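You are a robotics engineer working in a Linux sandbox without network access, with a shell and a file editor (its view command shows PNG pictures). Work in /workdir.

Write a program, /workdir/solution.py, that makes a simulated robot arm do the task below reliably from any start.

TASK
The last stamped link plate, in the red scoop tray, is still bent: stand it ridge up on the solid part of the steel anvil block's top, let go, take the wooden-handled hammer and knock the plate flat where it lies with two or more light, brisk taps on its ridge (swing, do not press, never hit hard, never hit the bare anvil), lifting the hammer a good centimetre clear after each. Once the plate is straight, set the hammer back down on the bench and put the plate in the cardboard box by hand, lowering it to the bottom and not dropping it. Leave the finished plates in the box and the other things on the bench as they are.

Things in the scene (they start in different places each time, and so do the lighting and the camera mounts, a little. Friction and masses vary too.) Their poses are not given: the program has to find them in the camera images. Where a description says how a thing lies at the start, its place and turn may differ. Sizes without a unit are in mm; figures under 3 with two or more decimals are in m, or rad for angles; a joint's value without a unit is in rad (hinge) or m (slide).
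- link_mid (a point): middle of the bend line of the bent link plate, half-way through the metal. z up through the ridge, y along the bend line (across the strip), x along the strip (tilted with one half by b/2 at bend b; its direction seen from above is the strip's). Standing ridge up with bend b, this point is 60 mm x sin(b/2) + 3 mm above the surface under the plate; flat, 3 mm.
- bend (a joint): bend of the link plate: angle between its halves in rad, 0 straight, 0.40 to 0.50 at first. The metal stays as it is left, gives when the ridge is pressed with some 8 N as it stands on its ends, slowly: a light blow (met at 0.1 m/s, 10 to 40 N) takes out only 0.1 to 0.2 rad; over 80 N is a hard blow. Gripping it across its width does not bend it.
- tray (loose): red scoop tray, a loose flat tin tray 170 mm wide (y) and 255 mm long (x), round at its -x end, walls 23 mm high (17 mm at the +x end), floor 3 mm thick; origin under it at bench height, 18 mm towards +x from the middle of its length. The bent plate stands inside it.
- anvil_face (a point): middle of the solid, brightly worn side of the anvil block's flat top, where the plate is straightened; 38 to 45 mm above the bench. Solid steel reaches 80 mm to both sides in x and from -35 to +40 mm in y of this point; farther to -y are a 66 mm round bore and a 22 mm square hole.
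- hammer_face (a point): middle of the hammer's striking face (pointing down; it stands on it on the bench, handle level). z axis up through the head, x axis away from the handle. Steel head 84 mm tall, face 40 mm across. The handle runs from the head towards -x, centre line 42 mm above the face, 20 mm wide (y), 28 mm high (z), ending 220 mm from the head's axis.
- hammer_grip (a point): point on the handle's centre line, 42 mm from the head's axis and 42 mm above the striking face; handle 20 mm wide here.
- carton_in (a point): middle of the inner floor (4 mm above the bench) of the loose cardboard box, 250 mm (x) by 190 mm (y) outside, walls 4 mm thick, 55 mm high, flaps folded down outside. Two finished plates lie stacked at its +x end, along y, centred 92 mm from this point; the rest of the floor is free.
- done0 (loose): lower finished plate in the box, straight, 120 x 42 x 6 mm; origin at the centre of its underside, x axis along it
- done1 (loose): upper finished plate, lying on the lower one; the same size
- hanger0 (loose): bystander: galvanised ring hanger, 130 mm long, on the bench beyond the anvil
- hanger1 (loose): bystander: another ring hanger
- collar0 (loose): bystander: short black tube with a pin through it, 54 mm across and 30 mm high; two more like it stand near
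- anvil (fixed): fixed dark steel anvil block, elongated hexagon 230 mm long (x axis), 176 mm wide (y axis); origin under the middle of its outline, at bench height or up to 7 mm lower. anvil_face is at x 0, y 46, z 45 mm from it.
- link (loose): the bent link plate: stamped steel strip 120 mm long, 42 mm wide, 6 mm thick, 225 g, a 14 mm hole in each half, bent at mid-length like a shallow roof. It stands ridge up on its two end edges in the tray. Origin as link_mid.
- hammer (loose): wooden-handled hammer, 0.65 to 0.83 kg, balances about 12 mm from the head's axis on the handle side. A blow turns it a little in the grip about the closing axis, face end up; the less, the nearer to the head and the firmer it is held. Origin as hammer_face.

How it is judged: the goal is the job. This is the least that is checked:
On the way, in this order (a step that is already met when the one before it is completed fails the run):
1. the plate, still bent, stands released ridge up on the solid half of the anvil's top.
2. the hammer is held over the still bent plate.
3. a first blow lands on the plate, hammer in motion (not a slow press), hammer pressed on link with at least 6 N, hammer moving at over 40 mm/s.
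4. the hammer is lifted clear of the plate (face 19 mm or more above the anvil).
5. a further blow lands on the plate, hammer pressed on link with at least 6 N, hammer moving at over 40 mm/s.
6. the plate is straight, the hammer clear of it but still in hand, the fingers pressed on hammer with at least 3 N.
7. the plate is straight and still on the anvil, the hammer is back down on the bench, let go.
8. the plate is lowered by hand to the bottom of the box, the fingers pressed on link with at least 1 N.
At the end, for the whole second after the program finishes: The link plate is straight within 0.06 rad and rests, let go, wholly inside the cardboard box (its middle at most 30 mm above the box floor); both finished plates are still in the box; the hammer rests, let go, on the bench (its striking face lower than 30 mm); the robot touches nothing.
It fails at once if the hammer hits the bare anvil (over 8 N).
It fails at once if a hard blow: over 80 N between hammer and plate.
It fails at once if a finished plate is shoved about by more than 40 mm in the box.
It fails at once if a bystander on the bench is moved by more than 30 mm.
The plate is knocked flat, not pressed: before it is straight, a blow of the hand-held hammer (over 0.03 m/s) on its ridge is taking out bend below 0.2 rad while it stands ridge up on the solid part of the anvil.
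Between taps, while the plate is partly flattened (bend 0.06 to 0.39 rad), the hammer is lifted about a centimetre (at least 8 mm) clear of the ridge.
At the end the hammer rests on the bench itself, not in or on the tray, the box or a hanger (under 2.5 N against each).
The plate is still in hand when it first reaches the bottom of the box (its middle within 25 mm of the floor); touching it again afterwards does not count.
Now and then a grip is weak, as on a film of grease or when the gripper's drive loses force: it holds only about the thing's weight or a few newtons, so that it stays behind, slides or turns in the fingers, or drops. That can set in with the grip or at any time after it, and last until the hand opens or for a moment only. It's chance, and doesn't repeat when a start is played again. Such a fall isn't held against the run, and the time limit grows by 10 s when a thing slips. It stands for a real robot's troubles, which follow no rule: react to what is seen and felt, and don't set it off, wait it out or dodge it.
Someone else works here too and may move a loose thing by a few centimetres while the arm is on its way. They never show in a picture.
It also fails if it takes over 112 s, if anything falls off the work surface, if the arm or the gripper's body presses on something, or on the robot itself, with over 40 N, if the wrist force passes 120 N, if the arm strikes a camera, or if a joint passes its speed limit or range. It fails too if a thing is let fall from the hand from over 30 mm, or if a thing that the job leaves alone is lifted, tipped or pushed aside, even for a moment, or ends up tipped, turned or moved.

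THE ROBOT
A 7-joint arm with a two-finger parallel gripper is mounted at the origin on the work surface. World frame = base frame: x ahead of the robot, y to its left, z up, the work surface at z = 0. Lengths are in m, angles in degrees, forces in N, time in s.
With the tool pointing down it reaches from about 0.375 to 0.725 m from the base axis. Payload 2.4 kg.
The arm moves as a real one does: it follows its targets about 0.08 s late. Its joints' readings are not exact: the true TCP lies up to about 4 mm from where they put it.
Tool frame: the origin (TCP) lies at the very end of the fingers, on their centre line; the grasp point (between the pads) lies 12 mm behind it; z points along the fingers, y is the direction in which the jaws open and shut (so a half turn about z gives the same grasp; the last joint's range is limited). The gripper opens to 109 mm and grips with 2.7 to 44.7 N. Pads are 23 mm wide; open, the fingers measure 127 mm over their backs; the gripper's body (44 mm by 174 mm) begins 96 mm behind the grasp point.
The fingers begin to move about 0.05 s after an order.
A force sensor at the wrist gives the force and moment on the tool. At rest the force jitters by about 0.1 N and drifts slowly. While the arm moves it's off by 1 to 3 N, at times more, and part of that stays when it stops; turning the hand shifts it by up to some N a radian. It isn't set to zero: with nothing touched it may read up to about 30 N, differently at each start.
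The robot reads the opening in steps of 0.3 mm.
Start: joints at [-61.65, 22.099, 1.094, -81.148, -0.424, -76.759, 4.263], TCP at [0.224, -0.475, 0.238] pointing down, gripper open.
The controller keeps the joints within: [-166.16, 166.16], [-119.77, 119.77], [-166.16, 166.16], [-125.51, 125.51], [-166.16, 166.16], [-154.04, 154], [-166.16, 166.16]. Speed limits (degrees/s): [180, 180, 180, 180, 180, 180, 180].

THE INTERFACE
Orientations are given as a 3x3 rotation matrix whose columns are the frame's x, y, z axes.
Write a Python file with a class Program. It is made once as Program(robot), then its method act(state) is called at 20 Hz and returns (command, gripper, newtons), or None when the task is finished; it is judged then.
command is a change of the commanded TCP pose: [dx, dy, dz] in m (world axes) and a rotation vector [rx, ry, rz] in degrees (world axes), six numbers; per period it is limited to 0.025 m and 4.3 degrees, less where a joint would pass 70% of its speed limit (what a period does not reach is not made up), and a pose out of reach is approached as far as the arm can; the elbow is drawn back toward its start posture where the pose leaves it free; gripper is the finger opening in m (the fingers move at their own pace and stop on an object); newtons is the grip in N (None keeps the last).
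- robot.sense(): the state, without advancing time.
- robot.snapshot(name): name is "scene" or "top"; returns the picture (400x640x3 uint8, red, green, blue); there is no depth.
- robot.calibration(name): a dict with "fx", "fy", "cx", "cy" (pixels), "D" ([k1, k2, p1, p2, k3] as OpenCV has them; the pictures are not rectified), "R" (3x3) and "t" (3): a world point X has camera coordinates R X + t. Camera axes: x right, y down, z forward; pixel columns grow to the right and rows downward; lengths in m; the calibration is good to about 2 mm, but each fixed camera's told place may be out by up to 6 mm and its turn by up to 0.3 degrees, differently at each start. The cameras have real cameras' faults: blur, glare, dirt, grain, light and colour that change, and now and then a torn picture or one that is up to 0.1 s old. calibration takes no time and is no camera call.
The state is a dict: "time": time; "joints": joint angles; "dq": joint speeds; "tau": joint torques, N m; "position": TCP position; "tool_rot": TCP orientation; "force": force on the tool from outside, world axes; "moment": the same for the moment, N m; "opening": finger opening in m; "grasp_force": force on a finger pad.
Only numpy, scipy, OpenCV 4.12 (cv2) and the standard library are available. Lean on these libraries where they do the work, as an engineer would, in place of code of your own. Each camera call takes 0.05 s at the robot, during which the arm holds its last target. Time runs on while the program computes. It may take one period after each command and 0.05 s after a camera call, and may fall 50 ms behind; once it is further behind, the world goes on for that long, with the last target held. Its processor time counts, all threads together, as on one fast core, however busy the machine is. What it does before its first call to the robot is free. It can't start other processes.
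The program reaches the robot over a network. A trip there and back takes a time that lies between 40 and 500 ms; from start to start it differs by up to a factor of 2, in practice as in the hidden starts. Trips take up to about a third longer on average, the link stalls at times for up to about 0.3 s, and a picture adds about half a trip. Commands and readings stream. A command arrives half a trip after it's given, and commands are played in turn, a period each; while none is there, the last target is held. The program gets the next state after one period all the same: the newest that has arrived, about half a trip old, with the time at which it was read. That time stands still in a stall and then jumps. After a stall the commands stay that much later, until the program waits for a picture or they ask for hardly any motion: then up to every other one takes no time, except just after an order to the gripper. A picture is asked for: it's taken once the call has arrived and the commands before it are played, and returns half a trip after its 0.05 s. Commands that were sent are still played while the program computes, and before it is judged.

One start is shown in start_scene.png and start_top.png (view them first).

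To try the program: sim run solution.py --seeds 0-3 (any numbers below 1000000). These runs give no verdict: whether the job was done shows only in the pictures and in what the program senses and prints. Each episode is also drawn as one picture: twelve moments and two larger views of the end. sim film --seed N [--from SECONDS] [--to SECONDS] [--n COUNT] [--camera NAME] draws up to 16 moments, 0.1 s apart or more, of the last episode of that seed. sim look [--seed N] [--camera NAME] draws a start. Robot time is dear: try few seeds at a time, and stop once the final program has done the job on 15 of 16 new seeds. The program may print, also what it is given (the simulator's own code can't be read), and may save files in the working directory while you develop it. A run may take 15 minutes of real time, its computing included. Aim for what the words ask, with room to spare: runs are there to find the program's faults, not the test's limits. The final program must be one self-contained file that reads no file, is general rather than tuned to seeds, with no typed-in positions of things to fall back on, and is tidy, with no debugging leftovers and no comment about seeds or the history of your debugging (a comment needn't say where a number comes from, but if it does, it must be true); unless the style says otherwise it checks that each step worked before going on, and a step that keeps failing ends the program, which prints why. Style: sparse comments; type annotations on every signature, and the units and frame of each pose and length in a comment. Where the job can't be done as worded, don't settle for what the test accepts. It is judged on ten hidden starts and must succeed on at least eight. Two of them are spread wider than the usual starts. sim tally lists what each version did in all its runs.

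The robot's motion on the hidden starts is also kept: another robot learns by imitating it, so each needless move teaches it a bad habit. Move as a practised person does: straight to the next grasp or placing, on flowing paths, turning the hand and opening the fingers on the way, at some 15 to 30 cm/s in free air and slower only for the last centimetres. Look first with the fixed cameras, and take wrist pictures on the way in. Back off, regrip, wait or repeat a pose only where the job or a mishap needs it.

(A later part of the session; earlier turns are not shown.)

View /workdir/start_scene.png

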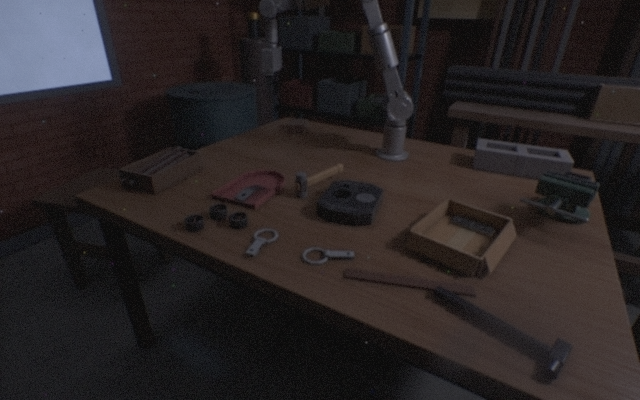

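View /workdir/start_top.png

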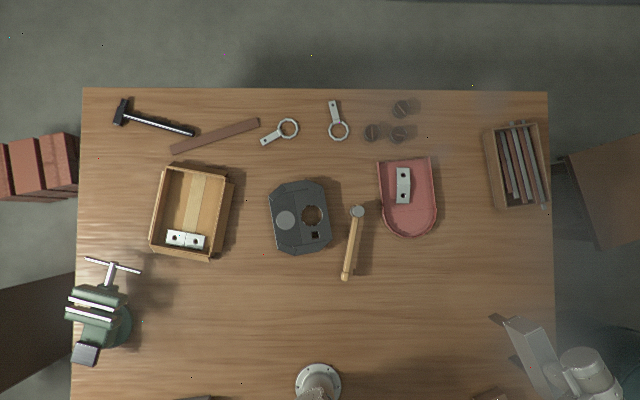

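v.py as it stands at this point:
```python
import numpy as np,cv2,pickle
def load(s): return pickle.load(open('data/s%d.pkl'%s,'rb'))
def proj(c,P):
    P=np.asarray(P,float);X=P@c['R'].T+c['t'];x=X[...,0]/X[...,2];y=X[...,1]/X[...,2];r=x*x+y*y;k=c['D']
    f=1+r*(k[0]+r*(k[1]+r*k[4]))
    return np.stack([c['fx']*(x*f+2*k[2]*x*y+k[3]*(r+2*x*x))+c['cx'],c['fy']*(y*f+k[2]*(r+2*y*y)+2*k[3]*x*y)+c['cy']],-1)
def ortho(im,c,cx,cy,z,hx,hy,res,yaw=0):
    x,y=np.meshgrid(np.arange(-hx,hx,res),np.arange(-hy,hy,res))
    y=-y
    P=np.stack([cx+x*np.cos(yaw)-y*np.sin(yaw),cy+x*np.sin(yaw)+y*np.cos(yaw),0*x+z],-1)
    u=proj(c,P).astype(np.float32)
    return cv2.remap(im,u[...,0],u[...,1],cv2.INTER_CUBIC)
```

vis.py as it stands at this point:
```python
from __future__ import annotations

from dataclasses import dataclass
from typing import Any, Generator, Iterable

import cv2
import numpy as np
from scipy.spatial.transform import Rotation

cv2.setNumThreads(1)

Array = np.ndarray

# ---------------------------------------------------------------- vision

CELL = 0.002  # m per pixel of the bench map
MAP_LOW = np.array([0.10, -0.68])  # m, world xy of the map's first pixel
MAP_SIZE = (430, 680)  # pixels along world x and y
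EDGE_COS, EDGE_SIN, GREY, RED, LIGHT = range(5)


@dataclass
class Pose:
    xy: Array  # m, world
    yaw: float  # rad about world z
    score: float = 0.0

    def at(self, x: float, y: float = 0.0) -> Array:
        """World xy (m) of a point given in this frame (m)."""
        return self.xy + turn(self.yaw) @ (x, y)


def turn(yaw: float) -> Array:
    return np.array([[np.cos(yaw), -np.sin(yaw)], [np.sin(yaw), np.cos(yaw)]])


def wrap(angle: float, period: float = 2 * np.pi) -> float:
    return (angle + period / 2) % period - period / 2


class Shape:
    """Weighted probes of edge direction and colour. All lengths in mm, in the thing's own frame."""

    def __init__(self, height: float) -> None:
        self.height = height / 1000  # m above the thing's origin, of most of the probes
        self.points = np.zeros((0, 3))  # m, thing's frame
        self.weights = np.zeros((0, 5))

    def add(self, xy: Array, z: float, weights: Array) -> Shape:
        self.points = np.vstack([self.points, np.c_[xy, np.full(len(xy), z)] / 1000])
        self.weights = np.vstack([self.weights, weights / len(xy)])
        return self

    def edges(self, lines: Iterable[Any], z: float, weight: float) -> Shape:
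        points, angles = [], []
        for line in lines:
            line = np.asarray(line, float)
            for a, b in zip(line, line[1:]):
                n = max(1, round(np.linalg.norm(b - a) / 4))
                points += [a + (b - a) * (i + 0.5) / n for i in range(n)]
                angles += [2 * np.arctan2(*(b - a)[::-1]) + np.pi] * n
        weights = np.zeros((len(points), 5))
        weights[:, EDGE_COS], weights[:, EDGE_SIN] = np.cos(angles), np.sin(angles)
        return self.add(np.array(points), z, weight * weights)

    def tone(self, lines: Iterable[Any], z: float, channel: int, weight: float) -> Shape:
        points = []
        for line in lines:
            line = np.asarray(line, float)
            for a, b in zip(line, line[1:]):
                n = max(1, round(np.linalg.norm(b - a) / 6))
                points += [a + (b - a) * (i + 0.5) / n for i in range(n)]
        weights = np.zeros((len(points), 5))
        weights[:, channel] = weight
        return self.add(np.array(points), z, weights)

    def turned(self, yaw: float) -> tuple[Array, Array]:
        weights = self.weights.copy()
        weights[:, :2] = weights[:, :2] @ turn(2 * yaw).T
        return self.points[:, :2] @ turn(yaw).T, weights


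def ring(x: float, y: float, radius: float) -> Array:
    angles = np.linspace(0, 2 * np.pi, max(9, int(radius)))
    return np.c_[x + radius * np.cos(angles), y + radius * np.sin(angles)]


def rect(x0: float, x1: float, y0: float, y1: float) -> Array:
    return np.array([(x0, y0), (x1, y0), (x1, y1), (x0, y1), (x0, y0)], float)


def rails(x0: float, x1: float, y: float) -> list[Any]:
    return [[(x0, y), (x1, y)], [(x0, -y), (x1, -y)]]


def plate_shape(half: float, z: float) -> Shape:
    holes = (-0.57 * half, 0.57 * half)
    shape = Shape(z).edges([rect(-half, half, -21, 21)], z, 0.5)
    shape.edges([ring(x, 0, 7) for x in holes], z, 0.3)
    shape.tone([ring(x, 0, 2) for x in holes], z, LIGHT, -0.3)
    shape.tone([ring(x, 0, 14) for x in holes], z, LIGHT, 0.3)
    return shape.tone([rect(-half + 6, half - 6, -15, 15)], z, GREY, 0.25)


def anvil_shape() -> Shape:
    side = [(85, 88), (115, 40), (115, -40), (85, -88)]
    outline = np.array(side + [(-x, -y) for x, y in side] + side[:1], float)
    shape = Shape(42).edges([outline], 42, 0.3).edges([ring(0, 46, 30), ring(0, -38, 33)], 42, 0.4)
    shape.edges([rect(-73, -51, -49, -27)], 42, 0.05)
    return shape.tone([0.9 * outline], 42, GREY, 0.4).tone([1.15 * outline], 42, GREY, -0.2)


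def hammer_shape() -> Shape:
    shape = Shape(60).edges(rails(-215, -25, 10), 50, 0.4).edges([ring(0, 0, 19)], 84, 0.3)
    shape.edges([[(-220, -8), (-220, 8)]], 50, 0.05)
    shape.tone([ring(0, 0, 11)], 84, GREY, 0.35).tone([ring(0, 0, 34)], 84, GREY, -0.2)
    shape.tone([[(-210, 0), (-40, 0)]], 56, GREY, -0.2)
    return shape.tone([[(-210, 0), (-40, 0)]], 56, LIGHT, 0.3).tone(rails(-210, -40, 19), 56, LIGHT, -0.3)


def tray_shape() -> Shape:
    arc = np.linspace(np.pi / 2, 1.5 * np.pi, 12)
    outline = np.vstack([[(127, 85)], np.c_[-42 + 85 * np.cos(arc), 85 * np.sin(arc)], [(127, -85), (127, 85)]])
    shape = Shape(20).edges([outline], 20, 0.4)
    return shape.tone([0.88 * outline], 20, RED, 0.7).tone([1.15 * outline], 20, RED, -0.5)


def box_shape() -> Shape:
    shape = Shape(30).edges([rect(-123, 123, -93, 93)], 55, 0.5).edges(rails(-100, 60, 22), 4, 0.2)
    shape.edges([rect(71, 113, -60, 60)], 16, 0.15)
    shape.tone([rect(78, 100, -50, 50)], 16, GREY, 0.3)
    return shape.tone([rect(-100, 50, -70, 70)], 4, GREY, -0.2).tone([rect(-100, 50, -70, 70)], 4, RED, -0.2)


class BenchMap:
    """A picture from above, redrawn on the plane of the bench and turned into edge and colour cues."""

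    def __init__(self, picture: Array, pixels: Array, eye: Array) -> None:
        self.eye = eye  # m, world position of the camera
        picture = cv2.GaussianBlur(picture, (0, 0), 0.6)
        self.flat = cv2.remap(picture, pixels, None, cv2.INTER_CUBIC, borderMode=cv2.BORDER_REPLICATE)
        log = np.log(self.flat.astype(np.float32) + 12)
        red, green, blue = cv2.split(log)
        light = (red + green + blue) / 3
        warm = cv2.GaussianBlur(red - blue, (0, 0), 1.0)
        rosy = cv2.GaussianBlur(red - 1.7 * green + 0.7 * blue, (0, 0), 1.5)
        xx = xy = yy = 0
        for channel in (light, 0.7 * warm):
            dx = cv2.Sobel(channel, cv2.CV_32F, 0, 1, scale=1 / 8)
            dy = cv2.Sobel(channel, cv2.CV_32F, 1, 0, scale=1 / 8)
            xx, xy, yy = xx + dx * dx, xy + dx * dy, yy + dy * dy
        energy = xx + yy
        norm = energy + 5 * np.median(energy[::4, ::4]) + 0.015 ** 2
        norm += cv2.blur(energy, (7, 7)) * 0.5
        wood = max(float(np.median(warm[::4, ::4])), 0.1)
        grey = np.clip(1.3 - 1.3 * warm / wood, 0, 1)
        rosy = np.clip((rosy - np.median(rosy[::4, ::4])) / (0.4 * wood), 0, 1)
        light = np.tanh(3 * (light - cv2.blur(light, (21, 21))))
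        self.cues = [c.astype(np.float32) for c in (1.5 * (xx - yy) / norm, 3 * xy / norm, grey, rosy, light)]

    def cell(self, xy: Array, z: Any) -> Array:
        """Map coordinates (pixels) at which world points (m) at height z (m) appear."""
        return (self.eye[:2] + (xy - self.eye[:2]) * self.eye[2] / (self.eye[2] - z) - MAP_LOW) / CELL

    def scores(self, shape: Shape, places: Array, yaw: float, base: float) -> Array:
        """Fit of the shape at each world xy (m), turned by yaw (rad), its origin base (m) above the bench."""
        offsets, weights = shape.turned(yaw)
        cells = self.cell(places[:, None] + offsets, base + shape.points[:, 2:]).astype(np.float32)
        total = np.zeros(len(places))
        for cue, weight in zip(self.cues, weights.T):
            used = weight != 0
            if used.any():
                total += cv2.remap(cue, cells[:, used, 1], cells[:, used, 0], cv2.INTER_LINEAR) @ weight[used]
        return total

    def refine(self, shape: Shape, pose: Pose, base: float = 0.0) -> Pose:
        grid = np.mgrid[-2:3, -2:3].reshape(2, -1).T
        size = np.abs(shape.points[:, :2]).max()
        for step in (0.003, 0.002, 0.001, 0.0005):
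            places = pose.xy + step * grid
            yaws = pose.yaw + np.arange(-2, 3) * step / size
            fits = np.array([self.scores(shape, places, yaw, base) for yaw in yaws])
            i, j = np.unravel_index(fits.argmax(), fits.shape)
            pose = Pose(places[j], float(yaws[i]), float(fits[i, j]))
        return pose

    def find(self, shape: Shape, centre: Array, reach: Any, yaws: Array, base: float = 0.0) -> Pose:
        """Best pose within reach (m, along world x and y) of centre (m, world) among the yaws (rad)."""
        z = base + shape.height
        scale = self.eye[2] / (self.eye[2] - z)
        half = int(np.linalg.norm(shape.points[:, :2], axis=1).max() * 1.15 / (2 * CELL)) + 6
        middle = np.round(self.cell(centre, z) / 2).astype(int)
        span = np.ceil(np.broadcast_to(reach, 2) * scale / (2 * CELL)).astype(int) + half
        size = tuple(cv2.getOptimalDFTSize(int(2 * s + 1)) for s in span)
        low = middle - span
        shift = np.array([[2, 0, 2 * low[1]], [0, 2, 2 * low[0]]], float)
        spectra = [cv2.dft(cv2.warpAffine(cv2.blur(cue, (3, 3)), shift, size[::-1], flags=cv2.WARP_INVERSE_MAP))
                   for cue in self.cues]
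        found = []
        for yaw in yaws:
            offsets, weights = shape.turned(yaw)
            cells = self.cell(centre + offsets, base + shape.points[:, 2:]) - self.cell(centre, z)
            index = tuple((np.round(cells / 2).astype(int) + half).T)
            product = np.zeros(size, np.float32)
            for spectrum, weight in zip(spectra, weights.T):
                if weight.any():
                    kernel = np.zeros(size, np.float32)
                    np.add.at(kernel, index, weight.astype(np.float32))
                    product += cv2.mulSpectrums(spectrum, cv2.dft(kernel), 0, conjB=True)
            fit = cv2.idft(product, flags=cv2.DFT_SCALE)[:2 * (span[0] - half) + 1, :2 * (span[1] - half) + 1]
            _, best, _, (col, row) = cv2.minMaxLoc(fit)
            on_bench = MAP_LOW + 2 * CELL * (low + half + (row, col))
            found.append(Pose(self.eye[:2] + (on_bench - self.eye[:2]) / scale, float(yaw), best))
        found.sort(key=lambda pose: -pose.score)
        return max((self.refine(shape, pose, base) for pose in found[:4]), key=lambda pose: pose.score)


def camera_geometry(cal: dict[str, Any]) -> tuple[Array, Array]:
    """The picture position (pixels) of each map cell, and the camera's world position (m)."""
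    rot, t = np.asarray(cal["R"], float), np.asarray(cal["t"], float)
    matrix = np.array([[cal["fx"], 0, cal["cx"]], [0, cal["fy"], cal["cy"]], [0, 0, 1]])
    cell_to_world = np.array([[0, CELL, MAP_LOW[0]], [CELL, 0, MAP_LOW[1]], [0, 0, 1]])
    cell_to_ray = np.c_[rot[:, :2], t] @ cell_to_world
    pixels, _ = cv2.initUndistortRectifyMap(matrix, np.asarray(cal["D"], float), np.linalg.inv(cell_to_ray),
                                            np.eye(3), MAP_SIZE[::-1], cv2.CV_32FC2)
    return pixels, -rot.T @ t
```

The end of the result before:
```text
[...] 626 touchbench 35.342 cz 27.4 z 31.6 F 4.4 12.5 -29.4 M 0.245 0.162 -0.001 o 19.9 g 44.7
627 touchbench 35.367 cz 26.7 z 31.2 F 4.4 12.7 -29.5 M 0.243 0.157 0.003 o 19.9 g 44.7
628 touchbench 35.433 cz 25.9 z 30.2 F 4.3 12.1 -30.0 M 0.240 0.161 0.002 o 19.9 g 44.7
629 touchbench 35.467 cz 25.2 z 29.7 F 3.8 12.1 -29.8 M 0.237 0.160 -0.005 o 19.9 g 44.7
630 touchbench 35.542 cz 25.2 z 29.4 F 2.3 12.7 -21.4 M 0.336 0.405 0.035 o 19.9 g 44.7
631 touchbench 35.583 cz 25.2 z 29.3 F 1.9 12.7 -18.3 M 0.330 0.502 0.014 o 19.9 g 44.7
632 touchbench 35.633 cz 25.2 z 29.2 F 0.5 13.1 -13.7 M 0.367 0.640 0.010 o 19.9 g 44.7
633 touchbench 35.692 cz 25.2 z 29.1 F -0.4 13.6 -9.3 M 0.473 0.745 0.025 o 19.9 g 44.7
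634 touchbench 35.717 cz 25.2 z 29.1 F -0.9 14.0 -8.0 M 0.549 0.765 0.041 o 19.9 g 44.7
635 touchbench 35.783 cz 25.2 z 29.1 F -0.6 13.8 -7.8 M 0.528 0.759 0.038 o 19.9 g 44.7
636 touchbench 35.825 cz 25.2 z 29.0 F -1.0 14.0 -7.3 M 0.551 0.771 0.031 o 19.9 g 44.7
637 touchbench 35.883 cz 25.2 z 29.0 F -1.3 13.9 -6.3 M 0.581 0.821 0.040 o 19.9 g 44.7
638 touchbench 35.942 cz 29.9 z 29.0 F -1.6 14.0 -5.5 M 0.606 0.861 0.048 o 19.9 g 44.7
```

```bash
cd /workdir; cp exp.pkl exp0.pkl; cat > job.py <<'E'


def outline(pose: Pose, x0: float, x1: float, half_y: float, z0: float, z1: float) -> Array:
    """World corners (m) of a block given in the pose's frame (m; z above the bench)."""
    return np.array([(*pose.at(x, y), z) for x in (x0, x1) for y in (-half_y, half_y) for z in (z0, z1)])


class Cameras:
    """The top camera finds things; the scene camera, which sees under the hand, tells whether they stayed put."""

    def __init__(self, robot: Any) -> None:
        self.robot = robot
        self.pixels, self.eye = camera_geometry(robot.calibration("top"))
        self.side = robot.calibration("scene")

    def bench(self, pictures: int = 1) -> BenchMap:
        shots = [self.robot.snapshot("top") for _ in range(pictures)]
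        return BenchMap(np.median(shots, axis=0).astype(np.uint8), self.pixels, self.eye)

    def side_view(self) -> Array:
        log = np.log(cv2.GaussianBlur(self.robot.snapshot("scene").astype(np.float32), (0, 0), 0.9) + 12)
        light = log.mean(axis=2)
        detail = light - cv2.GaussianBlur(light, (0, 0), 5)
        return cv2.merge([detail, log[..., 0] - log[..., 1], 0.5 * (log[..., 1] - log[..., 2])])

    def shift(self, before: Array, now: Array, corners: Array) -> float:
        """How far (pixels) the content of a block (m, world corners) has moved between two side views."""
        cal, reach = self.side, 14
        matrix = np.array([[cal["fx"], 0, cal["cx"]], [0, cal["fy"], cal["cy"]], [0, 0, 1]])
        image, _ = cv2.projectPoints(corners, cv2.Rodrigues(np.asarray(cal["R"], float))[0],
                                     np.asarray(cal["t"], float), matrix, np.asarray(cal["D"], float))
        hull = cv2.convexHull(np.round(image).astype(np.int32))
        x, y, w, h = cv2.boundingRect(hull)
        mask = cv2.fillConvexPoly(np.zeros((h, w), np.uint8), hull - (x, y), 1)
        centre = (x + (w - 1) / 2, y + (h - 1) / 2)
        patch = cv2.merge([cv2.getRectSubPix(c, (w, h), centre) for c in cv2.split(before)])
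        area = cv2.merge([cv2.getRectSubPix(c, (w + 2 * reach, h + 2 * reach), centre) for c in cv2.split(now)])
        match = cv2.matchTemplate(area, patch, cv2.TM_CCOEFF_NORMED, mask=mask)
        match = cv2.resize(np.nan_to_num(match), None, fx=5, fy=5, interpolation=cv2.INTER_CUBIC)
        _, best, _, peak = cv2.minMaxLoc(match)
        return float(np.hypot(*((np.array(peak) - 2) / 5 - reach))) if best > 0.4 else float(reach)

    def has_moved(self, before: Array, corners: Array) -> bool:
        # A torn picture also looks like a move, so a second one has to agree.
        return all(self.shift(before, self.side_view(), corners) > 1.1 for _ in range(2))


# ---------------------------------------------------------------- motion

PERIOD = 0.05  # s
SPEED = 0.28  # m/s in free air
ACCELERATION = 0.8  # m/s^2
TURN_RATE = np.radians(70)  # rad/s
CREEP = 0.014  # m/s while feeling for a surface
INNER_REACH = 0.39  # m from the base axis

Motion = Generator[Array, None, Any]


class Mishap(Exception):
    """A step did not work; the job may look again and retry it."""


def azimuth(xy: Array) -> float:
    return float(np.arctan2(xy[1], xy[0]))


def polar(radius: float, angle: float) -> Array:
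    return radius * np.array([np.cos(angle), np.sin(angle)])


def timed_path(corners: list[Any], speed: float, end_speed: float) -> Array:
    """One world position (m) per period along a polyline (m, world) with rounded corners; speeds in m/s."""
    points = [np.array(corners[0], float)]
    for corner in corners[1:]:
        if np.linalg.norm(corner - points[-1]) > 1e-5:
            points.append(np.array(corner, float))
    curve, u = [points[0]], np.linspace(0, 1, 20)[:, None]
    for a, b, c in zip(points, points[1:], points[2:]):
        legs = []
        for leg in (a - b, c - b):
            longest = 0.045 if np.linalg.norm(leg[:2]) < 0.01 else 0.09
            legs.append(leg * min(longest / np.linalg.norm(leg), 0.9 if longest < 0.05 else 0.5))
        curve += list(b + (1 - u) ** 2 * legs[0] + u ** 2 * legs[1])
    curve = np.array(curve + points[-1:])
    length = np.r_[0, np.cumsum(np.linalg.norm(np.diff(curve, axis=0), axis=1))]
    done, v = [0.0], 0.0
    while done[-1] < length[-1]:
        braking = np.sqrt(end_speed ** 2 + 1.4 * ACCELERATION * (length[-1] - done[-1])) - ACCELERATION * PERIOD / 2
        v = min(speed, v + ACCELERATION * PERIOD, max(braking, CREEP))
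        done.append(min(done[-1] + v * PERIOD, length[-1]))
    return np.column_stack([np.interp(done[1:] or done, length, curve[:, i]) for i in range(3)])


class Arm:
    """Moves of the downward-pointing hand, as generators of one command per period."""

    def __init__(self, state: dict[str, Any]) -> None:
        self.readings = [state]
        self.target = np.array(state["position"], float)  # m, world: commanded TCP
        self.rot = np.array(state["tool_rot"], float)
        self.yaw = azimuth(self.rot[:, 0])  # rad about world z
        self.opening = float(state["opening"])  # m, commanded
        self.newtons = 20.0
        self.held = 0.0  # m, width of the thing in hand

    @property
    def state(self) -> dict[str, Any]:
        return self.readings[-1]

    def record(self, state: dict[str, Any]) -> None:
        if state["time"] > self.state["time"]:
            self.readings.append(state)

    def wrench(self, count: int = 4) -> Array:
        """Median of the latest wrist readings: force (N) and moment (N m), world axes."""
        return np.median([np.r_[s["force"], s["moment"]] for s in self.readings[-count:]], axis=0)

    def step(self, position: Array, yaw: float) -> Motion:
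        rot = Rotation.from_euler("ZX", (yaw, np.pi)).as_matrix()
        command = np.r_[position - self.target, Rotation.from_matrix(rot @ self.rot.T).as_rotvec(degrees=True)]
        self.target, self.rot, self.yaw = np.array(position, float), rot, yaw
        yield command
        if self.held and self.state["opening"] < self.held - 0.008:
            self.held = 0.0
            raise Mishap("it slipped out of the fingers")

    def step_to_height(self, z: float) -> Motion:
        yield from self.step(np.r_[self.target[:2], self.target[2] + np.clip(z - self.target[2], -0.02, 0.02)], self.yaw)

    def hold(self, seconds: float) -> Motion:
        for _ in range(round(seconds / PERIOD)):
            yield from self.step(self.target, self.yaw)

    def route(self, xy: Array, z: float, height: float) -> list[Array]:
        """Corners (m, world) of a way up to height (m), across to xy (m, world) and down to z (m)."""
        here = self.target[:2]
        if np.linalg.norm(xy - here) < 0.005:
            return [np.r_[xy, z]]
        start = max(height, self.target[2])
        corners = [np.r_[here, start]]
        share = np.clip(here @ (here - xy) / np.sum((here - xy) ** 2), 0, 1)
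        nearest = here + share * (xy - here)
        if 0.1 < share < 0.9 and np.linalg.norm(nearest) < INNER_REACH:
            corners.append(np.r_[polar(INNER_REACH + 0.01, azimuth(nearest)), start + share * (height - start)])
        return corners + [np.r_[xy, height], np.r_[xy, z]]

    def plan(self, corners: list[Array], yaw: float, speed: float, end_speed: float) -> list[tuple[Array, float]]:
        """Position (m, world) and yaw (rad) per period; the hand turns only on the high part of the way."""
        while True:
            path = timed_path([self.target, *corners], speed, end_speed)
            high = path[:, 2] >= min(path[:, 2].max(), corners[max(len(corners) - 2, 0)][2]) - 0.03
            if 1.5 * abs(yaw - self.yaw) <= TURN_RATE * PERIOD * high.sum() or speed < 0.02:
                break
            speed *= 0.9
        u = np.cumsum(high) / high.sum()
        return list(zip(path, self.yaw + (yaw - self.yaw) * u * u * (3 - 2 * u)))

    def move(self, corners: list[Array], yaw: float, speed: float = SPEED) -> Motion:
        for position, turned in self.plan(corners, yaw, speed, 0.0):
            yield from self.step(position, turned)

    def pushed_up(self, newtons: float) -> bool:
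        earlier = np.median([s["force"][2] for s in self.readings[-9:-2] or self.readings])
        return self.state["force"][2] - earlier > newtons

    def land(self, corners: list[Array], yaw: float, lowest: float, creep: float = CREEP) -> Motion:
        """Follow the corners (m, world), creep on down to the first contact and return its TCP height (m)."""
        end = corners[-1]
        for position, turned in self.plan(corners, yaw, SPEED, creep):
            yield from self.step(position, turned)
            if np.linalg.norm(self.state["position"][:2] - end[:2]) < 0.01 and self.pushed_up(10):
                yield from self.step_to_height(self.state["position"][2])
                return self.state["position"][2]
        waited = 0.0
        while waited < 0.8:
            waited += PERIOD * (self.target[2] <= lowest)
            yield from self.step_to_height(max(lowest, self.target[2] - creep * PERIOD))
            if self.pushed_up(3.5):
                first, mark = self.state, len(self.readings) - 1
                while self.state["time"] < first["time"] + 0.25:
                    yield from self.step_to_height(first["position"][2])
                deepest = min(s["position"][2] for s in self.readings[mark:])
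                if first["position"][2] - deepest < 0.0015:
                    return deepest
        raise Mishap("nothing was felt under the hand")

    def close(self, newtons: float) -> Motion:
        self.opening, self.newtons = 0.0, newtons
        yield from self.hold(0.2)

    def confirm_grip(self, width: float) -> Motion:
        """Wait for the fingers to stop, and check that they press on something of this width (m)."""
        deadline = self.state["time"] + 1.2
        while self.state["time"] < deadline:
            yield from self.hold(PERIOD)
            if all(abs(s["opening"] - width) < 0.003 and s["grasp_force"] > 0.7 * self.newtons
                   for s in self.readings[-2:]):
                self.held = width
                return
        raise Mishap(f"no firm grip ({self.state['opening'] * 1000:.0f} mm, {self.state['grasp_force']:.0f} N)")

    def release(self, opening: float) -> Motion:
        self.held, self.opening = 0.0, opening
        yield from self.hold(0.25)


# ---------------------------------------------------------------- the job

TRIES = 4
TRAVEL_HEIGHT = 0.12  # m above the bench: fingertips and plate pass over the standing hammer
PLATE_WIDTH, PLATE_THICKNESS, RIDGE = 0.042, 0.006, 0.0135  # m; RIDGE is the rise of a freshly bent plate
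PLATE_OPENING, HANDLE_OPENING, HANDLE_WIDTH = 0.072, 0.058, 0.020  # m
GRIP_BACK, GRIP_HEIGHT = 0.042, 0.028  # m, TCP behind the hammer's axis and above its face
TRAY_FLOOR, BOX_FLOOR, ANVIL_LOW, ANVIL_HIGH = 0.003, 0.004, 0.038, 0.045  # m above the bench
ANVIL_SPOT = 0.048  # m along the anvil's y from its origin: middle of the solid part
TAP_SPEED = 0.095  # m/s
TAP_SHORTFALL = 0.0055  # m by which the yielding arm stays above a tap's commanded depth
WORK_CENTRE, WORK_REACH = np.array([0.53, 0.0]), (0.30, 0.54)  # m, world: the searched part of the bench


def yaws(low: float, high: float, step: float) -> Array:
    return np.radians(np.arange(low, high, step))


class Program:
    def __init__(self, robot: Any) -> None:
        self.shapes = {"anvil": anvil_shape(), "hammer": hammer_shape(), "tray": tray_shape(), "box": box_shape(),
                       "plate": plate_shape(58.5, 13)}
        self.cameras = Cameras(robot)
        self.arm = Arm(robot.sense())
        self.parking = (self.arm.target.copy(), self.arm.yaw)  # m, rad, world: out of the top camera's way
        self.seen: dict[str, Pose] = {}
        self.side_views: dict[str, Array] = {}
        self.plate_base = TRAY_FLOOR  # m above the bench, of the surface under the plate
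        self.bench_z: float | None = None  # m, TCP height as the arm reads it when the fingertips touch the bench
        self.anvil_z = 0.0  # m, the same for the anvil's top
        self.placed = np.zeros(2)  # m, world: TCP where the plate was let go on the anvil
        self.hammer_home = np.zeros(3)  # m, world: TCP where the hammer was taken
        self.straight = False
        self.steps = self.job()

    def act(self, state: dict[str, Any]) -> tuple[Array, float, float] | None:
        self.arm.record(state)
        command = next(self.steps, None)
        return None if command is None else (command, self.arm.opening, self.arm.newtons)

    def job(self) -> Motion:
        try:
            yield from self.attempt("finding the things", self.survey)
            yield from self.attempt("standing the plate on the anvil", self.plate_to_anvil, "plate")
            yield from self.attempt("knocking the plate flat", self.flatten, "hammer", "plate")
            yield from self.attempt("putting the plate in the box", self.plate_to_box, "box", "plate")
            print("done: the plate is straight and in the box")
        except Mishap as mishap:
            print(f"stopped: {mishap}")

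    def attempt(self, name: str, step: Callable[[], Motion], *things: str) -> Motion:
        """Run a step; after a mishap, look for its things afresh and run it again."""
        for tried in range(TRIES):
            try:
                if tried and things:
                    yield from self.look_again(*things)
                return (yield from step())
            except Mishap as mishap:
                print(f"{self.arm.state['time']:.1f} s, {name}: {mishap}")
        raise Mishap(f"{name} failed {TRIES} times")

    # ------------------------------------------------------------ looking

    def locate(self, view: BenchMap, name: str) -> Pose:
        if name == "plate":
            return self.locate_plate(view)
        turns, least = {"anvil": (yaws(-60, 61, 6), 0.6), "hammer": (yaws(-90, 91, 3), 0.85),
                        "tray": (yaws(0, 360, 12), 0.5), "box": (yaws(0, 360, 6), 0.55)}[name]
        pose = view.find(self.shapes[name], WORK_CENTRE, WORK_REACH, turns)
        if pose.score < least:
            raise Mishap(f"the {name} is not seen standing on the bench")
        return pose

    def locate_plate(self, view: BenchMap) -> Pose:
        """Find the loose plate wherever it lies, and note the height of the surface under it."""
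        box = self.seen["box"]
        view = view.without(outline(box, 0.075, 0.115, 0.065, 0.016, 0.016))
        shape = self.shapes["plate"]
        pose = view.find(shape, WORK_CENTRE, WORK_REACH, yaws(0, 180, 6), TRAY_FLOOR)
        self.plate_base = 0.0
        for name, half, base in (("tray", (0.125, 0.08), TRAY_FLOOR), ("box", (0.12, 0.09), BOX_FLOOR),
                                 ("anvil", (0.115, 0.09), (ANVIL_LOW + ANVIL_HIGH) / 2)):
            if np.all(np.abs(self.seen[name].local(pose.xy)) < half):
                self.plate_base = base
        pose = view.find(shape, pose.xy, 0.025, pose.yaw + yaws(-6, 7, 6), self.plate_base - 0.007 * self.straight)
        if pose.score < 0.85:
            raise Mishap("the plate is not seen")
        return pose

    def survey(self) -> Motion:
        yield from self.arm.hold(PERIOD)
        self.note(("anvil", "tray", "box", "hammer", "plate"))

    def note(self, names: Iterable[str]) -> None:
        view, side = self.cameras.bench(3), self.cameras.side_view()
        for name in names:
            self.seen[name], self.side_views[name] = self.locate(view, name), side

    def look_again(self, *names: str) -> Motion:
        """Draw the hand out of the top camera's way, further if need be, and find the things again."""
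        arm = self.arm
        if not arm.held and arm.opening == 0.0:
            yield from arm.release(max(arm.state["opening"] + 0.02, HANDLE_OPENING))
        angle = azimuth(arm.target)
        angle += np.radians(20 if angle > -0.3 else -20)
        yield from arm.move(arm.route(polar(INNER_REACH, angle), 0.15, 0.15), arm.yaw)
        try:
            self.note(names)
        except Mishap:
            position, yaw = self.parking
            yield from arm.move(arm.route(position[:2], position[2], position[2]), yaw)
            self.note(names)

    def check_in_place(self, name: str, *block: float) -> None:
        """The block (m, the thing's frame) is the part of the thing that the scene camera compares."""
        if self.cameras.has_moved(self.side_views[name], outline(self.seen[name], *block)):
            raise Mishap(f"the {name} has been moved")

    def plate_on_anvil(self) -> Pose:
        """Update the plate's pose while the hand is at the hammer; if the arm hides it, the last one stands."""
        old = self.seen["plate"]
        base = self.anvil_z - self.bench_z - 0.007 * self.straight
        for _ in range(2):
            pose = self.cameras.bench().find(self.shapes["plate"], old.xy, 0.06, old.yaw + yaws(-42, 43, 6), base)
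            if pose.score > 1.0:
                self.seen["plate"] = pose
                if np.linalg.norm(pose.xy - old.xy) < 0.012:
                    break
        return self.seen["plate"]

    def plate_for_hand(self) -> Array:
        """World xy (m) of the plate on the anvil. Across the strip, the place where the fingers centred it is truer."""
        plate = self.seen["plate"]
        across = plate.local(self.placed)[1]
        return plate.at(0.0, across if abs(across) < 0.014 else 0.0)

    # ------------------------------------------------------------ the plate

    def hand_yaw(self, xy: Array, yaw: float, then: float) -> float:
        """The yaw or its half turn (rad), whichever needs less turning now and to the next yaw and suits the wrist."""
        options = [yaw + k * np.pi for k in range(-3, 4) if abs(yaw + k * np.pi - azimuth(xy)) < np.radians(135)]
        return min(options, key=lambda y: abs(y - self.arm.yaw) + abs(y - then))

    def grip_plate(self, xy: Array, yaw: float, floor: float, doubt: float) -> Motion:
        """Grip with the fingertips on the surface under the plate, expected at floor +- doubt (m); return its height."""
        arm = self.arm
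        arm.opening = PLATE_OPENING
        z = yield from arm.land(arm.route(xy, floor + doubt + 0.002, TRAVEL_HEIGHT), yaw, floor - doubt - 0.004)
        if z > floor + doubt + 0.002:
            raise Mishap("a finger came down on something")
        yield from arm.close(25.0)
        yield from arm.confirm_grip(PLATE_WIDTH)
        return z

    def plate_to_anvil(self) -> Motion:
        arm, plate, anvil = self.arm, self.seen["plate"], self.seen["anvil"]
        if not arm.held:
            yaw = self.hand_yaw(plate.xy, plate.yaw, anvil.yaw)
            arm.opening = PLATE_OPENING
            yield from arm.move(arm.route(plate.xy, self.plate_base + 0.06, TRAVEL_HEIGHT), yaw)
            self.check_in_place("plate", -0.075, 0.075, 0.036, self.plate_base, self.plate_base + 0.02)
            z = yield from self.grip_plate(plate.xy, yaw, self.plate_base + (self.bench_z or 0.0), 0.005)
            if self.bench_z is None:
                self.bench_z = z - self.plate_base
        self.placed = anvil.at(0.0, ANVIL_SPOT)
        yaw = self.hand_yaw(self.placed, anvil.yaw, 0.0)
        way = arm.route(self.placed, self.bench_z + ANVIL_HIGH + 0.003, TRAVEL_HEIGHT)
        self.anvil_z = yield from arm.land(way, yaw, self.bench_z + ANVIL_LOW - 0.006)
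        yield from arm.release(HANDLE_OPENING + 0.006)
        if self.anvil_z > self.bench_z + ANVIL_HIGH + 0.004:
            raise Mishap("the plate hung askew in the fingers")
        self.seen["plate"], self.plate_base = Pose(self.placed, anvil.yaw), self.anvil_z - self.bench_z

    def plate_to_box(self) -> Motion:
        arm, plate, box = self.arm, self.seen["plate"], self.seen["box"]
        spot = box.at(-0.025)
        if not arm.held:
            on_anvil = self.plate_base > BOX_FLOOR
            yield from self.grip_plate(self.plate_for_hand() if on_anvil else plate.xy,
                                       self.hand_yaw(plate.xy, plate.yaw, arm.yaw),
                                       self.anvil_z if on_anvil else self.bench_z + self.plate_base,
                                       0.001 if on_anvil else 0.003)
        natural = arm.yaw + (azimuth(spot) - azimuth(arm.target)) / 2
        yaw = natural + wrap(box.yaw - natural, np.pi / 2)
        yield from arm.move(arm.route(spot, 0.085, TRAVEL_HEIGHT), yaw)
        self.check_in_place("box", -0.14, 0.14, 0.11, 0.0, 0.055)
        floor = self.bench_z + BOX_FLOOR
        z = yield from arm.land([np.r_[spot, floor + 0.005]], yaw, floor - 0.007)
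        if z > floor + 0.015:
            raise Mishap("the plate met something above the box's floor")
        yield from arm.release(PLATE_WIDTH + 0.02)
        yield from arm.move([np.r_[spot, 0.10]], yaw)
        if arm.state["opening"] < PLATE_WIDTH + 0.008:
            raise Mishap("the fingers did not open")

    # ------------------------------------------------------------ the hammer

    def flatten(self) -> Motion:
        arm = self.arm
        if self.straight:
            return
        if not self.plate_on_solid():
            yield from self.plate_to_anvil()
        tare = yield from self.take_hammer()
        try:
            self.plate_on_anvil()
            if not self.plate_on_solid():
                raise Mishap("the plate is off the solid part of the anvil")
            yield from self.tap_flat(tare)
        except Mishap:
            if arm.held:
                yield from self.put_hammer_down(askew=True)
            raise
        yield from self.put_hammer_down(askew=not self.hammer_level(tare))
        self.plate_on_anvil()

    def plate_on_solid(self) -> bool:
        plate, anvil = self.seen["plate"], self.seen["anvil"]
        corners = np.array([anvil.local(plate.at(x, y)) for x in (-0.06, 0.06) for y in (-0.021, 0.021)])
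        return bool(np.all(np.abs(corners - (0.0, ANVIL_SPOT)) < (0.082, 0.040)))

    def take_hammer(self) -> Motion:
        """Grip the handle next to the head; return the empty hand's wrist reading."""
        arm, hammer = self.arm, self.seen["hammer"]
        xy = hammer.at(-GRIP_BACK)
        yaw = self.hand_yaw(xy, hammer.yaw, hammer.yaw)
        self.hammer_home = np.r_[xy, self.bench_z + GRIP_HEIGHT]
        arm.opening = HANDLE_OPENING + 0.006
        yield from arm.move(arm.route(xy, 0.10, 0.105), yaw)
        self.check_in_place("hammer", -0.10, 0.03, 0.03, 0.0, 0.084)
        for position, _ in arm.plan([self.hammer_home], yaw, 0.15, 0.0):
            yield from arm.step(position, yaw)
            if arm.pushed_up(10):
                raise Mishap("a finger came down on something")
        yield from arm.hold(0.1)
        mark = len(arm.readings)
        yield from arm.close(44.0)
        return np.median([np.r_[s["force"], s["moment"]] for s in arm.readings[mark - 3:]], axis=0)

    def hammer_lever(self, tare: Array) -> float:
        """How far (m) ahead of the fingers the hammer's weight acts."""
        load = self.arm.wrench(5) - tare
        along, across = turn(self.seen["hammer"].yaw).T
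        return float(load[3:5] @ across + 0.15 * load[:2] @ along) / 7.3

    def hammer_level(self, tare: Array) -> bool:
        return 0.014 < self.hammer_lever(tare) < 0.052

    def tap(self, depth: float) -> Motion:
        """Swing down to a commanded TCP height (m) and up again; return heights (m) and upward forces (N) met."""
        arm = self.arm
        rest, mark = arm.wrench()[2], len(arm.readings)
        top = depth + TAP_SHORTFALL + 0.022
        yield from arm.step_to_height(arm.target[2] - TAP_SPEED * PERIOD / 2)
        while arm.target[2] > depth + 1e-6:
            yield from arm.step_to_height(max(depth, arm.target[2] - TAP_SPEED * PERIOD))
        while arm.target[2] < top - 1e-6:
            yield from arm.step_to_height(min(top, arm.target[2] + 1.2 * TAP_SPEED * PERIOD))
        deadline = arm.state["time"] + 1.5
        while arm.state["time"] < deadline:
            yield from arm.hold(PERIOD)
            heights = np.array([s["position"][2] for s in arm.readings[mark:]] or [top])
            if heights.min() < top - 0.008 and np.all(heights[max(heights.argmin(), len(heights) - 3):] > top - 0.004):
                break
        swing = arm.readings[mark:]
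        return np.array([s["position"][2] for s in swing]), np.array([s["force"][2] - rest for s in swing])

    def tap_flat(self, tare: Array) -> Motion:
        arm, hammer = self.arm, self.seen["hammer"]
        yield from arm.confirm_grip(HANDLE_WIDTH)
        flat = self.anvil_z + PLATE_THICKNESS + GRIP_HEIGHT
        xy = self.plate_for_hand() + hammer.at(-GRIP_BACK) - hammer.xy
        yield from arm.move(arm.route(xy, flat + 0.045, flat + 0.05), arm.yaw)
        yield from arm.hold(0.45)
        level, met = flat + RIDGE, True
        for _ in range(9):
            if not self.hammer_level(tare) or arm.state["grasp_force"] < 0.5 * arm.newtons:
                raise Mishap("the hammer has shifted in the fingers")
            aim = max(level - 0.0048, min(flat - 0.0015, level - 0.002))
            # Until the plate has been felt, a swing must not be able to reach the bare anvil.
            depth = aim - TAP_SHORTFALL if met else max(aim - TAP_SHORTFALL, flat - 0.004)
            heights, forces = yield from self.tap(depth)
            lowest = heights.min()
            bottom_force = forces[heights < lowest + 0.0005].max()
            met = forces[heights < lowest + 0.004].max() > 5
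            # Bent metal gives at some 8 N; a flat plate stops the hammer dead.
            if bottom_force > 22 or (bottom_force > 14 and level - lowest < 0.0005):
                if lowest > flat + 0.002:
                    raise Mishap("the hammer stopped short of the flat plate's height")
                self.straight = True
                return
            if lowest < flat - 0.005:
                raise Mishap("the hammer meets no resistance")
            level = min(level, lowest)
        raise Mishap("the plate does not come flat")

    def put_hammer_down(self, askew: bool) -> Motion:
        arm, home = self.arm, self.hammer_home
        margin, creep = (0.04, 0.03) if askew else (0.004, CREEP)
        way = arm.route(home[:2], home[2] + margin, self.anvil_z + GRIP_HEIGHT + 0.056)
        yield from arm.land(way, arm.yaw, home[2] - 0.015, creep)
        yield from arm.release(HANDLE_OPENING + 0.006)
E
python3 - <<'E'
s=open('vis.py').read()
s=s.replace("from typing import Any, Generator","from typing import Any, Callable, Generator").replace("from dataclasses","import copy\nfrom dataclasses")
s=s.replace('''        return self.xy + turn(self.yaw) @ (x, y)
''','''        return self.xy + turn(self.yaw) @ (x, y)

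    def local(self, xy: Array) -> Array:
        """A world xy (m) in this frame (m)."""
        return turn(-self.yaw) @ (xy - self.xy)
''')
s=s.replace('''    def scores(self''','''    def without(self, corners: Array) -> BenchMap:
        """A copy that is blank between the corners (m, world)."""
        cells = np.round(self.cell(corners[:, :2], corners[:, 2:])[:, ::-1]).astype(np.int32)
        other = copy.copy(self)
        other.cues = [cv2.fillConvexPoly(cue.copy(), cv2.convexHull(cells), 0.0) for cue in self.cues]
        return other

    def scores(self''')
open('solution.py','w').write(s+open('job.py').read())
E
cat > dbg.py <<'E'

import pickle, os, time as _t
_P=Program
class _R:
    def __init__(s,r,o): s.r=r;s.o=o
    def sense(s): return s.r.sense()
    def calibration(s,n): return s.r.calibration(n)
    def snapshot(s,n):
        im=s.r.snapshot(n);s.o.pics.append((n,s.o.now,im));return im
def _wrap(cls,name,f):
    o=getattr(cls,name)
    def g(self,*a,**k):
        r=o(self,*a,**k);f(self,a,r);return r
    setattr(cls,name,g)
def _wrapg(cls,name,f):
    o=getattr(cls,name)
    def g(self,*a,**k):
        r=yield from o(self,*a,**k);f(self,a,r);return r
    setattr(cls,name,g)
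_out=[]
def _say(x): _out.append(x)
_wrap(Cameras,'shift',lambda s,a,r:_say('sh%.1f'%r))
_wrap(_P,'locate',lambda s,a,r:_say('%s(%.3f,%.3f,%.0f|%.2f)'%(a[1][0],*r.xy,np.degrees(r.yaw),r.score)))
_wrap(_P,'plate_on_anvil',lambda s,a,r:_say('onanvil(%.0f,%.0f,%.0f|%.2f)'%(*(1e3*(s.seen['anvil'].local(r.xy)-(0,ANVIL_SPOT))),np.degrees(wrap(r.yaw-s.seen['anvil'].yaw,np.pi)),r.score)))
_wrap(_P,'hammer_lever',lambda s,a,r:_say('L%.0f'%(r*1e3)))
_wrapg(Arm,'land',lambda s,a,r:_say('@%.1f land%.1f'%(s.state['time'],r*1e3)))
def _tap(s,a,r):
    fl=s.anvil_z+PLATE_THICKNESS+GRIP_HEIGHT;h,f=r
    _say('TAP[%.1f>%.1f F%.0f/%.0f]'%((a[0]-fl)*1e3,(h.min()-fl)*1e3,f[h<h.min()+.0005].max(),f.max()))
_wrapg(_P,'tap',_tap)
class Program(_P):
    def __init__(s,robot):
        s.pics=[];s.log=[];s.now=0;s.cal={n:robot.calibration(n) for n in('top','scene')}
        super().__init__(_R(robot,s))
    def act(s,st):
        s.now=st['time']
        r=super().act(st)
        s.log.append(dict(st,cmd=s.arm.target.copy(),yaw=s.arm.yaw,go=s.arm.opening,held=s.arm.held))
        if r is None:
            os.makedirs('runs',exist_ok=True);f='runs/tmp%d_%d.pkl'%(_t.time()*1000,os.getpid())
            pickle.dump(dict(log=s.log,pics=s.pics,cal=s.cal),open(f,'wb'));print(' '.join(_out));print(f)
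        return r
E
cat > go.sh <<'E'
#!/bin/bash
cat solution.py dbg.py $2 > dev.py
sim run dev.py --seeds $1 > last.log 2>&1
python3 - <<'P'
import re,os
t=open('last.log').read()
for b in re.split(r'(?m)^(?=seed \d+:)',t):
    m=re.match(r'seed (\d+)',b);f=re.search(r'runs/tmp\S+pkl',b)
    if m and f: os.rename(f[0],'runs/%s.pkl'%m[1])
print(re.sub(r'\s*runs/tmp\S+pkl|  printed:\n|peaks \(forces.*?\): ','',t))
P
E
chmod +x go.sh
cat > tl.py <<'E'
from v import *
import glob,time,solution as S
P=S.Program.__new__(S.Program);P.shapes={"anvil": S.anvil_shape(), "hammer": S.hammer_shape(), "tray": S.tray_shape(), "box": S.box_shape(),"plate": S.plate_shape(58.5, 13)};P.straight=False
cal=load(0)['top_cal']
sets=[('s%d'%s,load(s)['top'],load(s)['top_cal']) for s in range(16)]+[(f[6:-4],cv2.imread(f)[...,::-1].copy(),cal) for f in sorted(glob.glob('looks/*'))]
rows=[]
for n,im,c in sets:
    m=S.BenchMap(im,*S.camera_geometry(c));P.seen={};t=time.process_time()
    try:
        for k in("anvil","tray","box","hammer","plate"):P.seen[k]=P.locate(m,k)
    except S.Mishap as e: print(n,e);continue
    s=P.seen;pl=s['plate'];h=s['hammer']
    d=min(np.linalg.norm(h.at(x)-pl.at(0,y)) for x in np.arange(-.22,0,.005) for y in(-.04,.04))
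    g=np.abs([s['tray'].local(pl.at(x,y))[1] for x in(-.012,.012) for y in(-.045,.045)]).max()
    rows.append([p.score for p in s.values()]+[d,g,np.linalg.norm(pl.xy),np.linalg.norm(s['box'].at(-.025)),np.linalg.norm(s['anvil'].at(0,.048)),np.degrees(h.yaw),np.degrees(s['anvil'].yaw),time.process_time()-t])
    if P.plate_base!=.003 or d<.04 or s['box'].score<.75 or pl.score<1.1: print(n,P.plate_base,np.round(rows[-1],3))
np.set_printoptions(precision=3,suppress=True,linewidth=200);print(np.percentile(rows,[0,5,50,95,100],axis=0))
E
python3 tl.py; python3 tv.py vis x >/dev/null 2>&1
```

```bash
cd /workdir; time ./go.sh 1-4
```

```text
t110 0.003 [ 1.134  0.907  0.942  1.428  1.103  0.037  0.049  0.565  0.565  0.626
 19.307 -4.267  0.373]
t134 0.003 [ 0.763  0.757  0.654  0.995  1.208  0.211  0.044  0.596  0.62   0.518
 -9.526 -2.967  0.378]
[[  0.715   0.687   0.654   0.922   1.103   0.037   0.02    0.457   0.484   0.471 -33.912 -11.567   0.356]
 [  0.84    0.815   0.778   1.111   1.285   0.079   0.032   0.487   0.516   0.51  -22.629  -9.52    0.363]
 [  1.087   0.979   0.942   1.309   1.464   0.353   0.053   0.575   0.608   0.626   1.307   2.35    0.384]
 [  1.147   1.088   1.043   1.437   1.558   0.536   0.071   0.679   0.712   0.694  22.923  10.121   0.404]
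 [  1.172   1.102   1.136   1.47    1.592   0.606   0.077   0.71    0.73    0.733  45.781  12.65    0.416]]
```

```text
seed 1: ran (34.72 s, 0.31 s of it while the program computed)
  {'wrist_N': 22.59, 'joint_speed': 0.45}
    done: the plate is straight and in the box
    a(0.641,0.160,10|1.10) t(0.483,-0.388,220|1.09) b(0.502,0.461,234|1.00) h(0.663,-0.009,4|1.31) p(0.492,-0.373,43|1.45) sh0.3 @6.8 land3.8 @11.4 land46.1 sh0.3 onanvil(-12,9,1|1.57) L33 TAP[3.2>8.4 F9/16] L29 TAP[-1.9>4.0 F12/13] L26 TAP[-6.3>-0.3 F13/14] L15 TAP[-7.8>-0.7 F24/24] L35 @24.2 land28.7 onanvil(-8,10,1|1.55) @27.5 land45.7 sh0.2 @32.1 land5.0
seed 2: ran (41.98 s, 0.44 s of it while the program computed)
  {'wrist_N': 21.74, 'joint_speed': 0.34}; upsets: ['hammer was moved 19 mm at 12.5 s']
    13.0 s, knocking the plate flat: the hammer has been moved
    done: the plate is straight and in the box
    a(0.472,0.178,-4|1.02) t(0.500,0.465,326|1.05) b(0.515,-0.439,197|0.92) h(0.646,-0.082,-14|1.29) p(0.496,0.479,167|1.44) sh0.3 @7.5 land3.9 @11.0 land45.8 sh5.8 sh5.8 h(0.663,-0.091,-14|1.28) p(0.477,0.230,176|1.54) sh0.2 onanvil(1,4,-0|1.51) L29 TAP[3.2>6.1 F12/12] L30 TAP[-4.2>1.1 F7/15] L22 TAP[-7.0>-1.9 F15/15] L27 TAP[-9.4>-2.5 F31/31] L22 @29.7 land28.4 onanvil(2,6,0|1.52) @33.5 land44.1 sh0.2 @39.4 land5.5
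seed 3: ran (31.02 s, 0.63 s of it while the program computed)
  {'wrist_N': 48.88, 'joint_speed': 0.29}; upsets: ['hammer was moved 25 mm at 4.3 s']
    11.4 s, knocking the plate flat: the hammer has been moved
    17.7 s, knocking the plate flat: a finger came down on something
    23.6 s, knocking the plate flat: a finger came down on something
    29.5 s, knocking the plate flat: a finger came down on something
    stopped: knocking the plate flat failed 4 times
    a(0.684,0.081,8|1.12) t(0.526,-0.336,271|0.94) b(0.455,0.358,223|0.97) h(0.703,-0.068,-1|1.32) p(0.530,-0.326,103|1.45) sh0.4 @5.3 land4.1 @9.9 land41.1 sh7.8 sh7.8 h(0.690,-0.046,-1|1.40) p(0.675,0.130,9|1.56) sh0.3 h(0.690,-0.046,-1|1.40) p(0.675,0.130,9|1.55) sh0.3 h(0.690,-0.046,-1|1.40) p(0.675,0.130,9|1.56) sh0.3
seed 4: ran (34.36 s, 0.34 s of it while the program computed)
  {'wrist_N': 16.35, 'joint_speed': 0.35}
    done: the plate is straight and in the box
    a(0.594,0.085,-0|1.14) t(0.553,0.378,239|1.10) b(0.604,-0.374,110|1.05) h(0.580,-0.089,-20|1.27) p(0.570,0.353,62|1.49) sh0.7 @7.4 land3.8 @11.5 land40.2 sh0.3 onanvil(-6,4,-0|1.61) L31 TAP[3.2>7.4 F6/14] L32 TAP[-2.9>2.7 F10/15] L25 TAP[-7.0>-1.5 F14/15] L38 TAP[-9.0>-1.7 F26/26] L29 @23.7 land27.7 onanvil(-4,5,-0|1.64) @26.7 land39.8 sh0.2 @31.8 land5.2
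seed 1 drawn, picture: /workdir/pics/film_24_1.png
seed 2 drawn, picture: /workdir/pics/film_24_2.png
seed 3 drawn, picture: /workdir/pics/film_24_3.png
seed 4 drawn, picture: /workdir/pics/film_24_4.png
4 run


real	0m53.622s
user	0m0.053s
sys	0m0.021s
```

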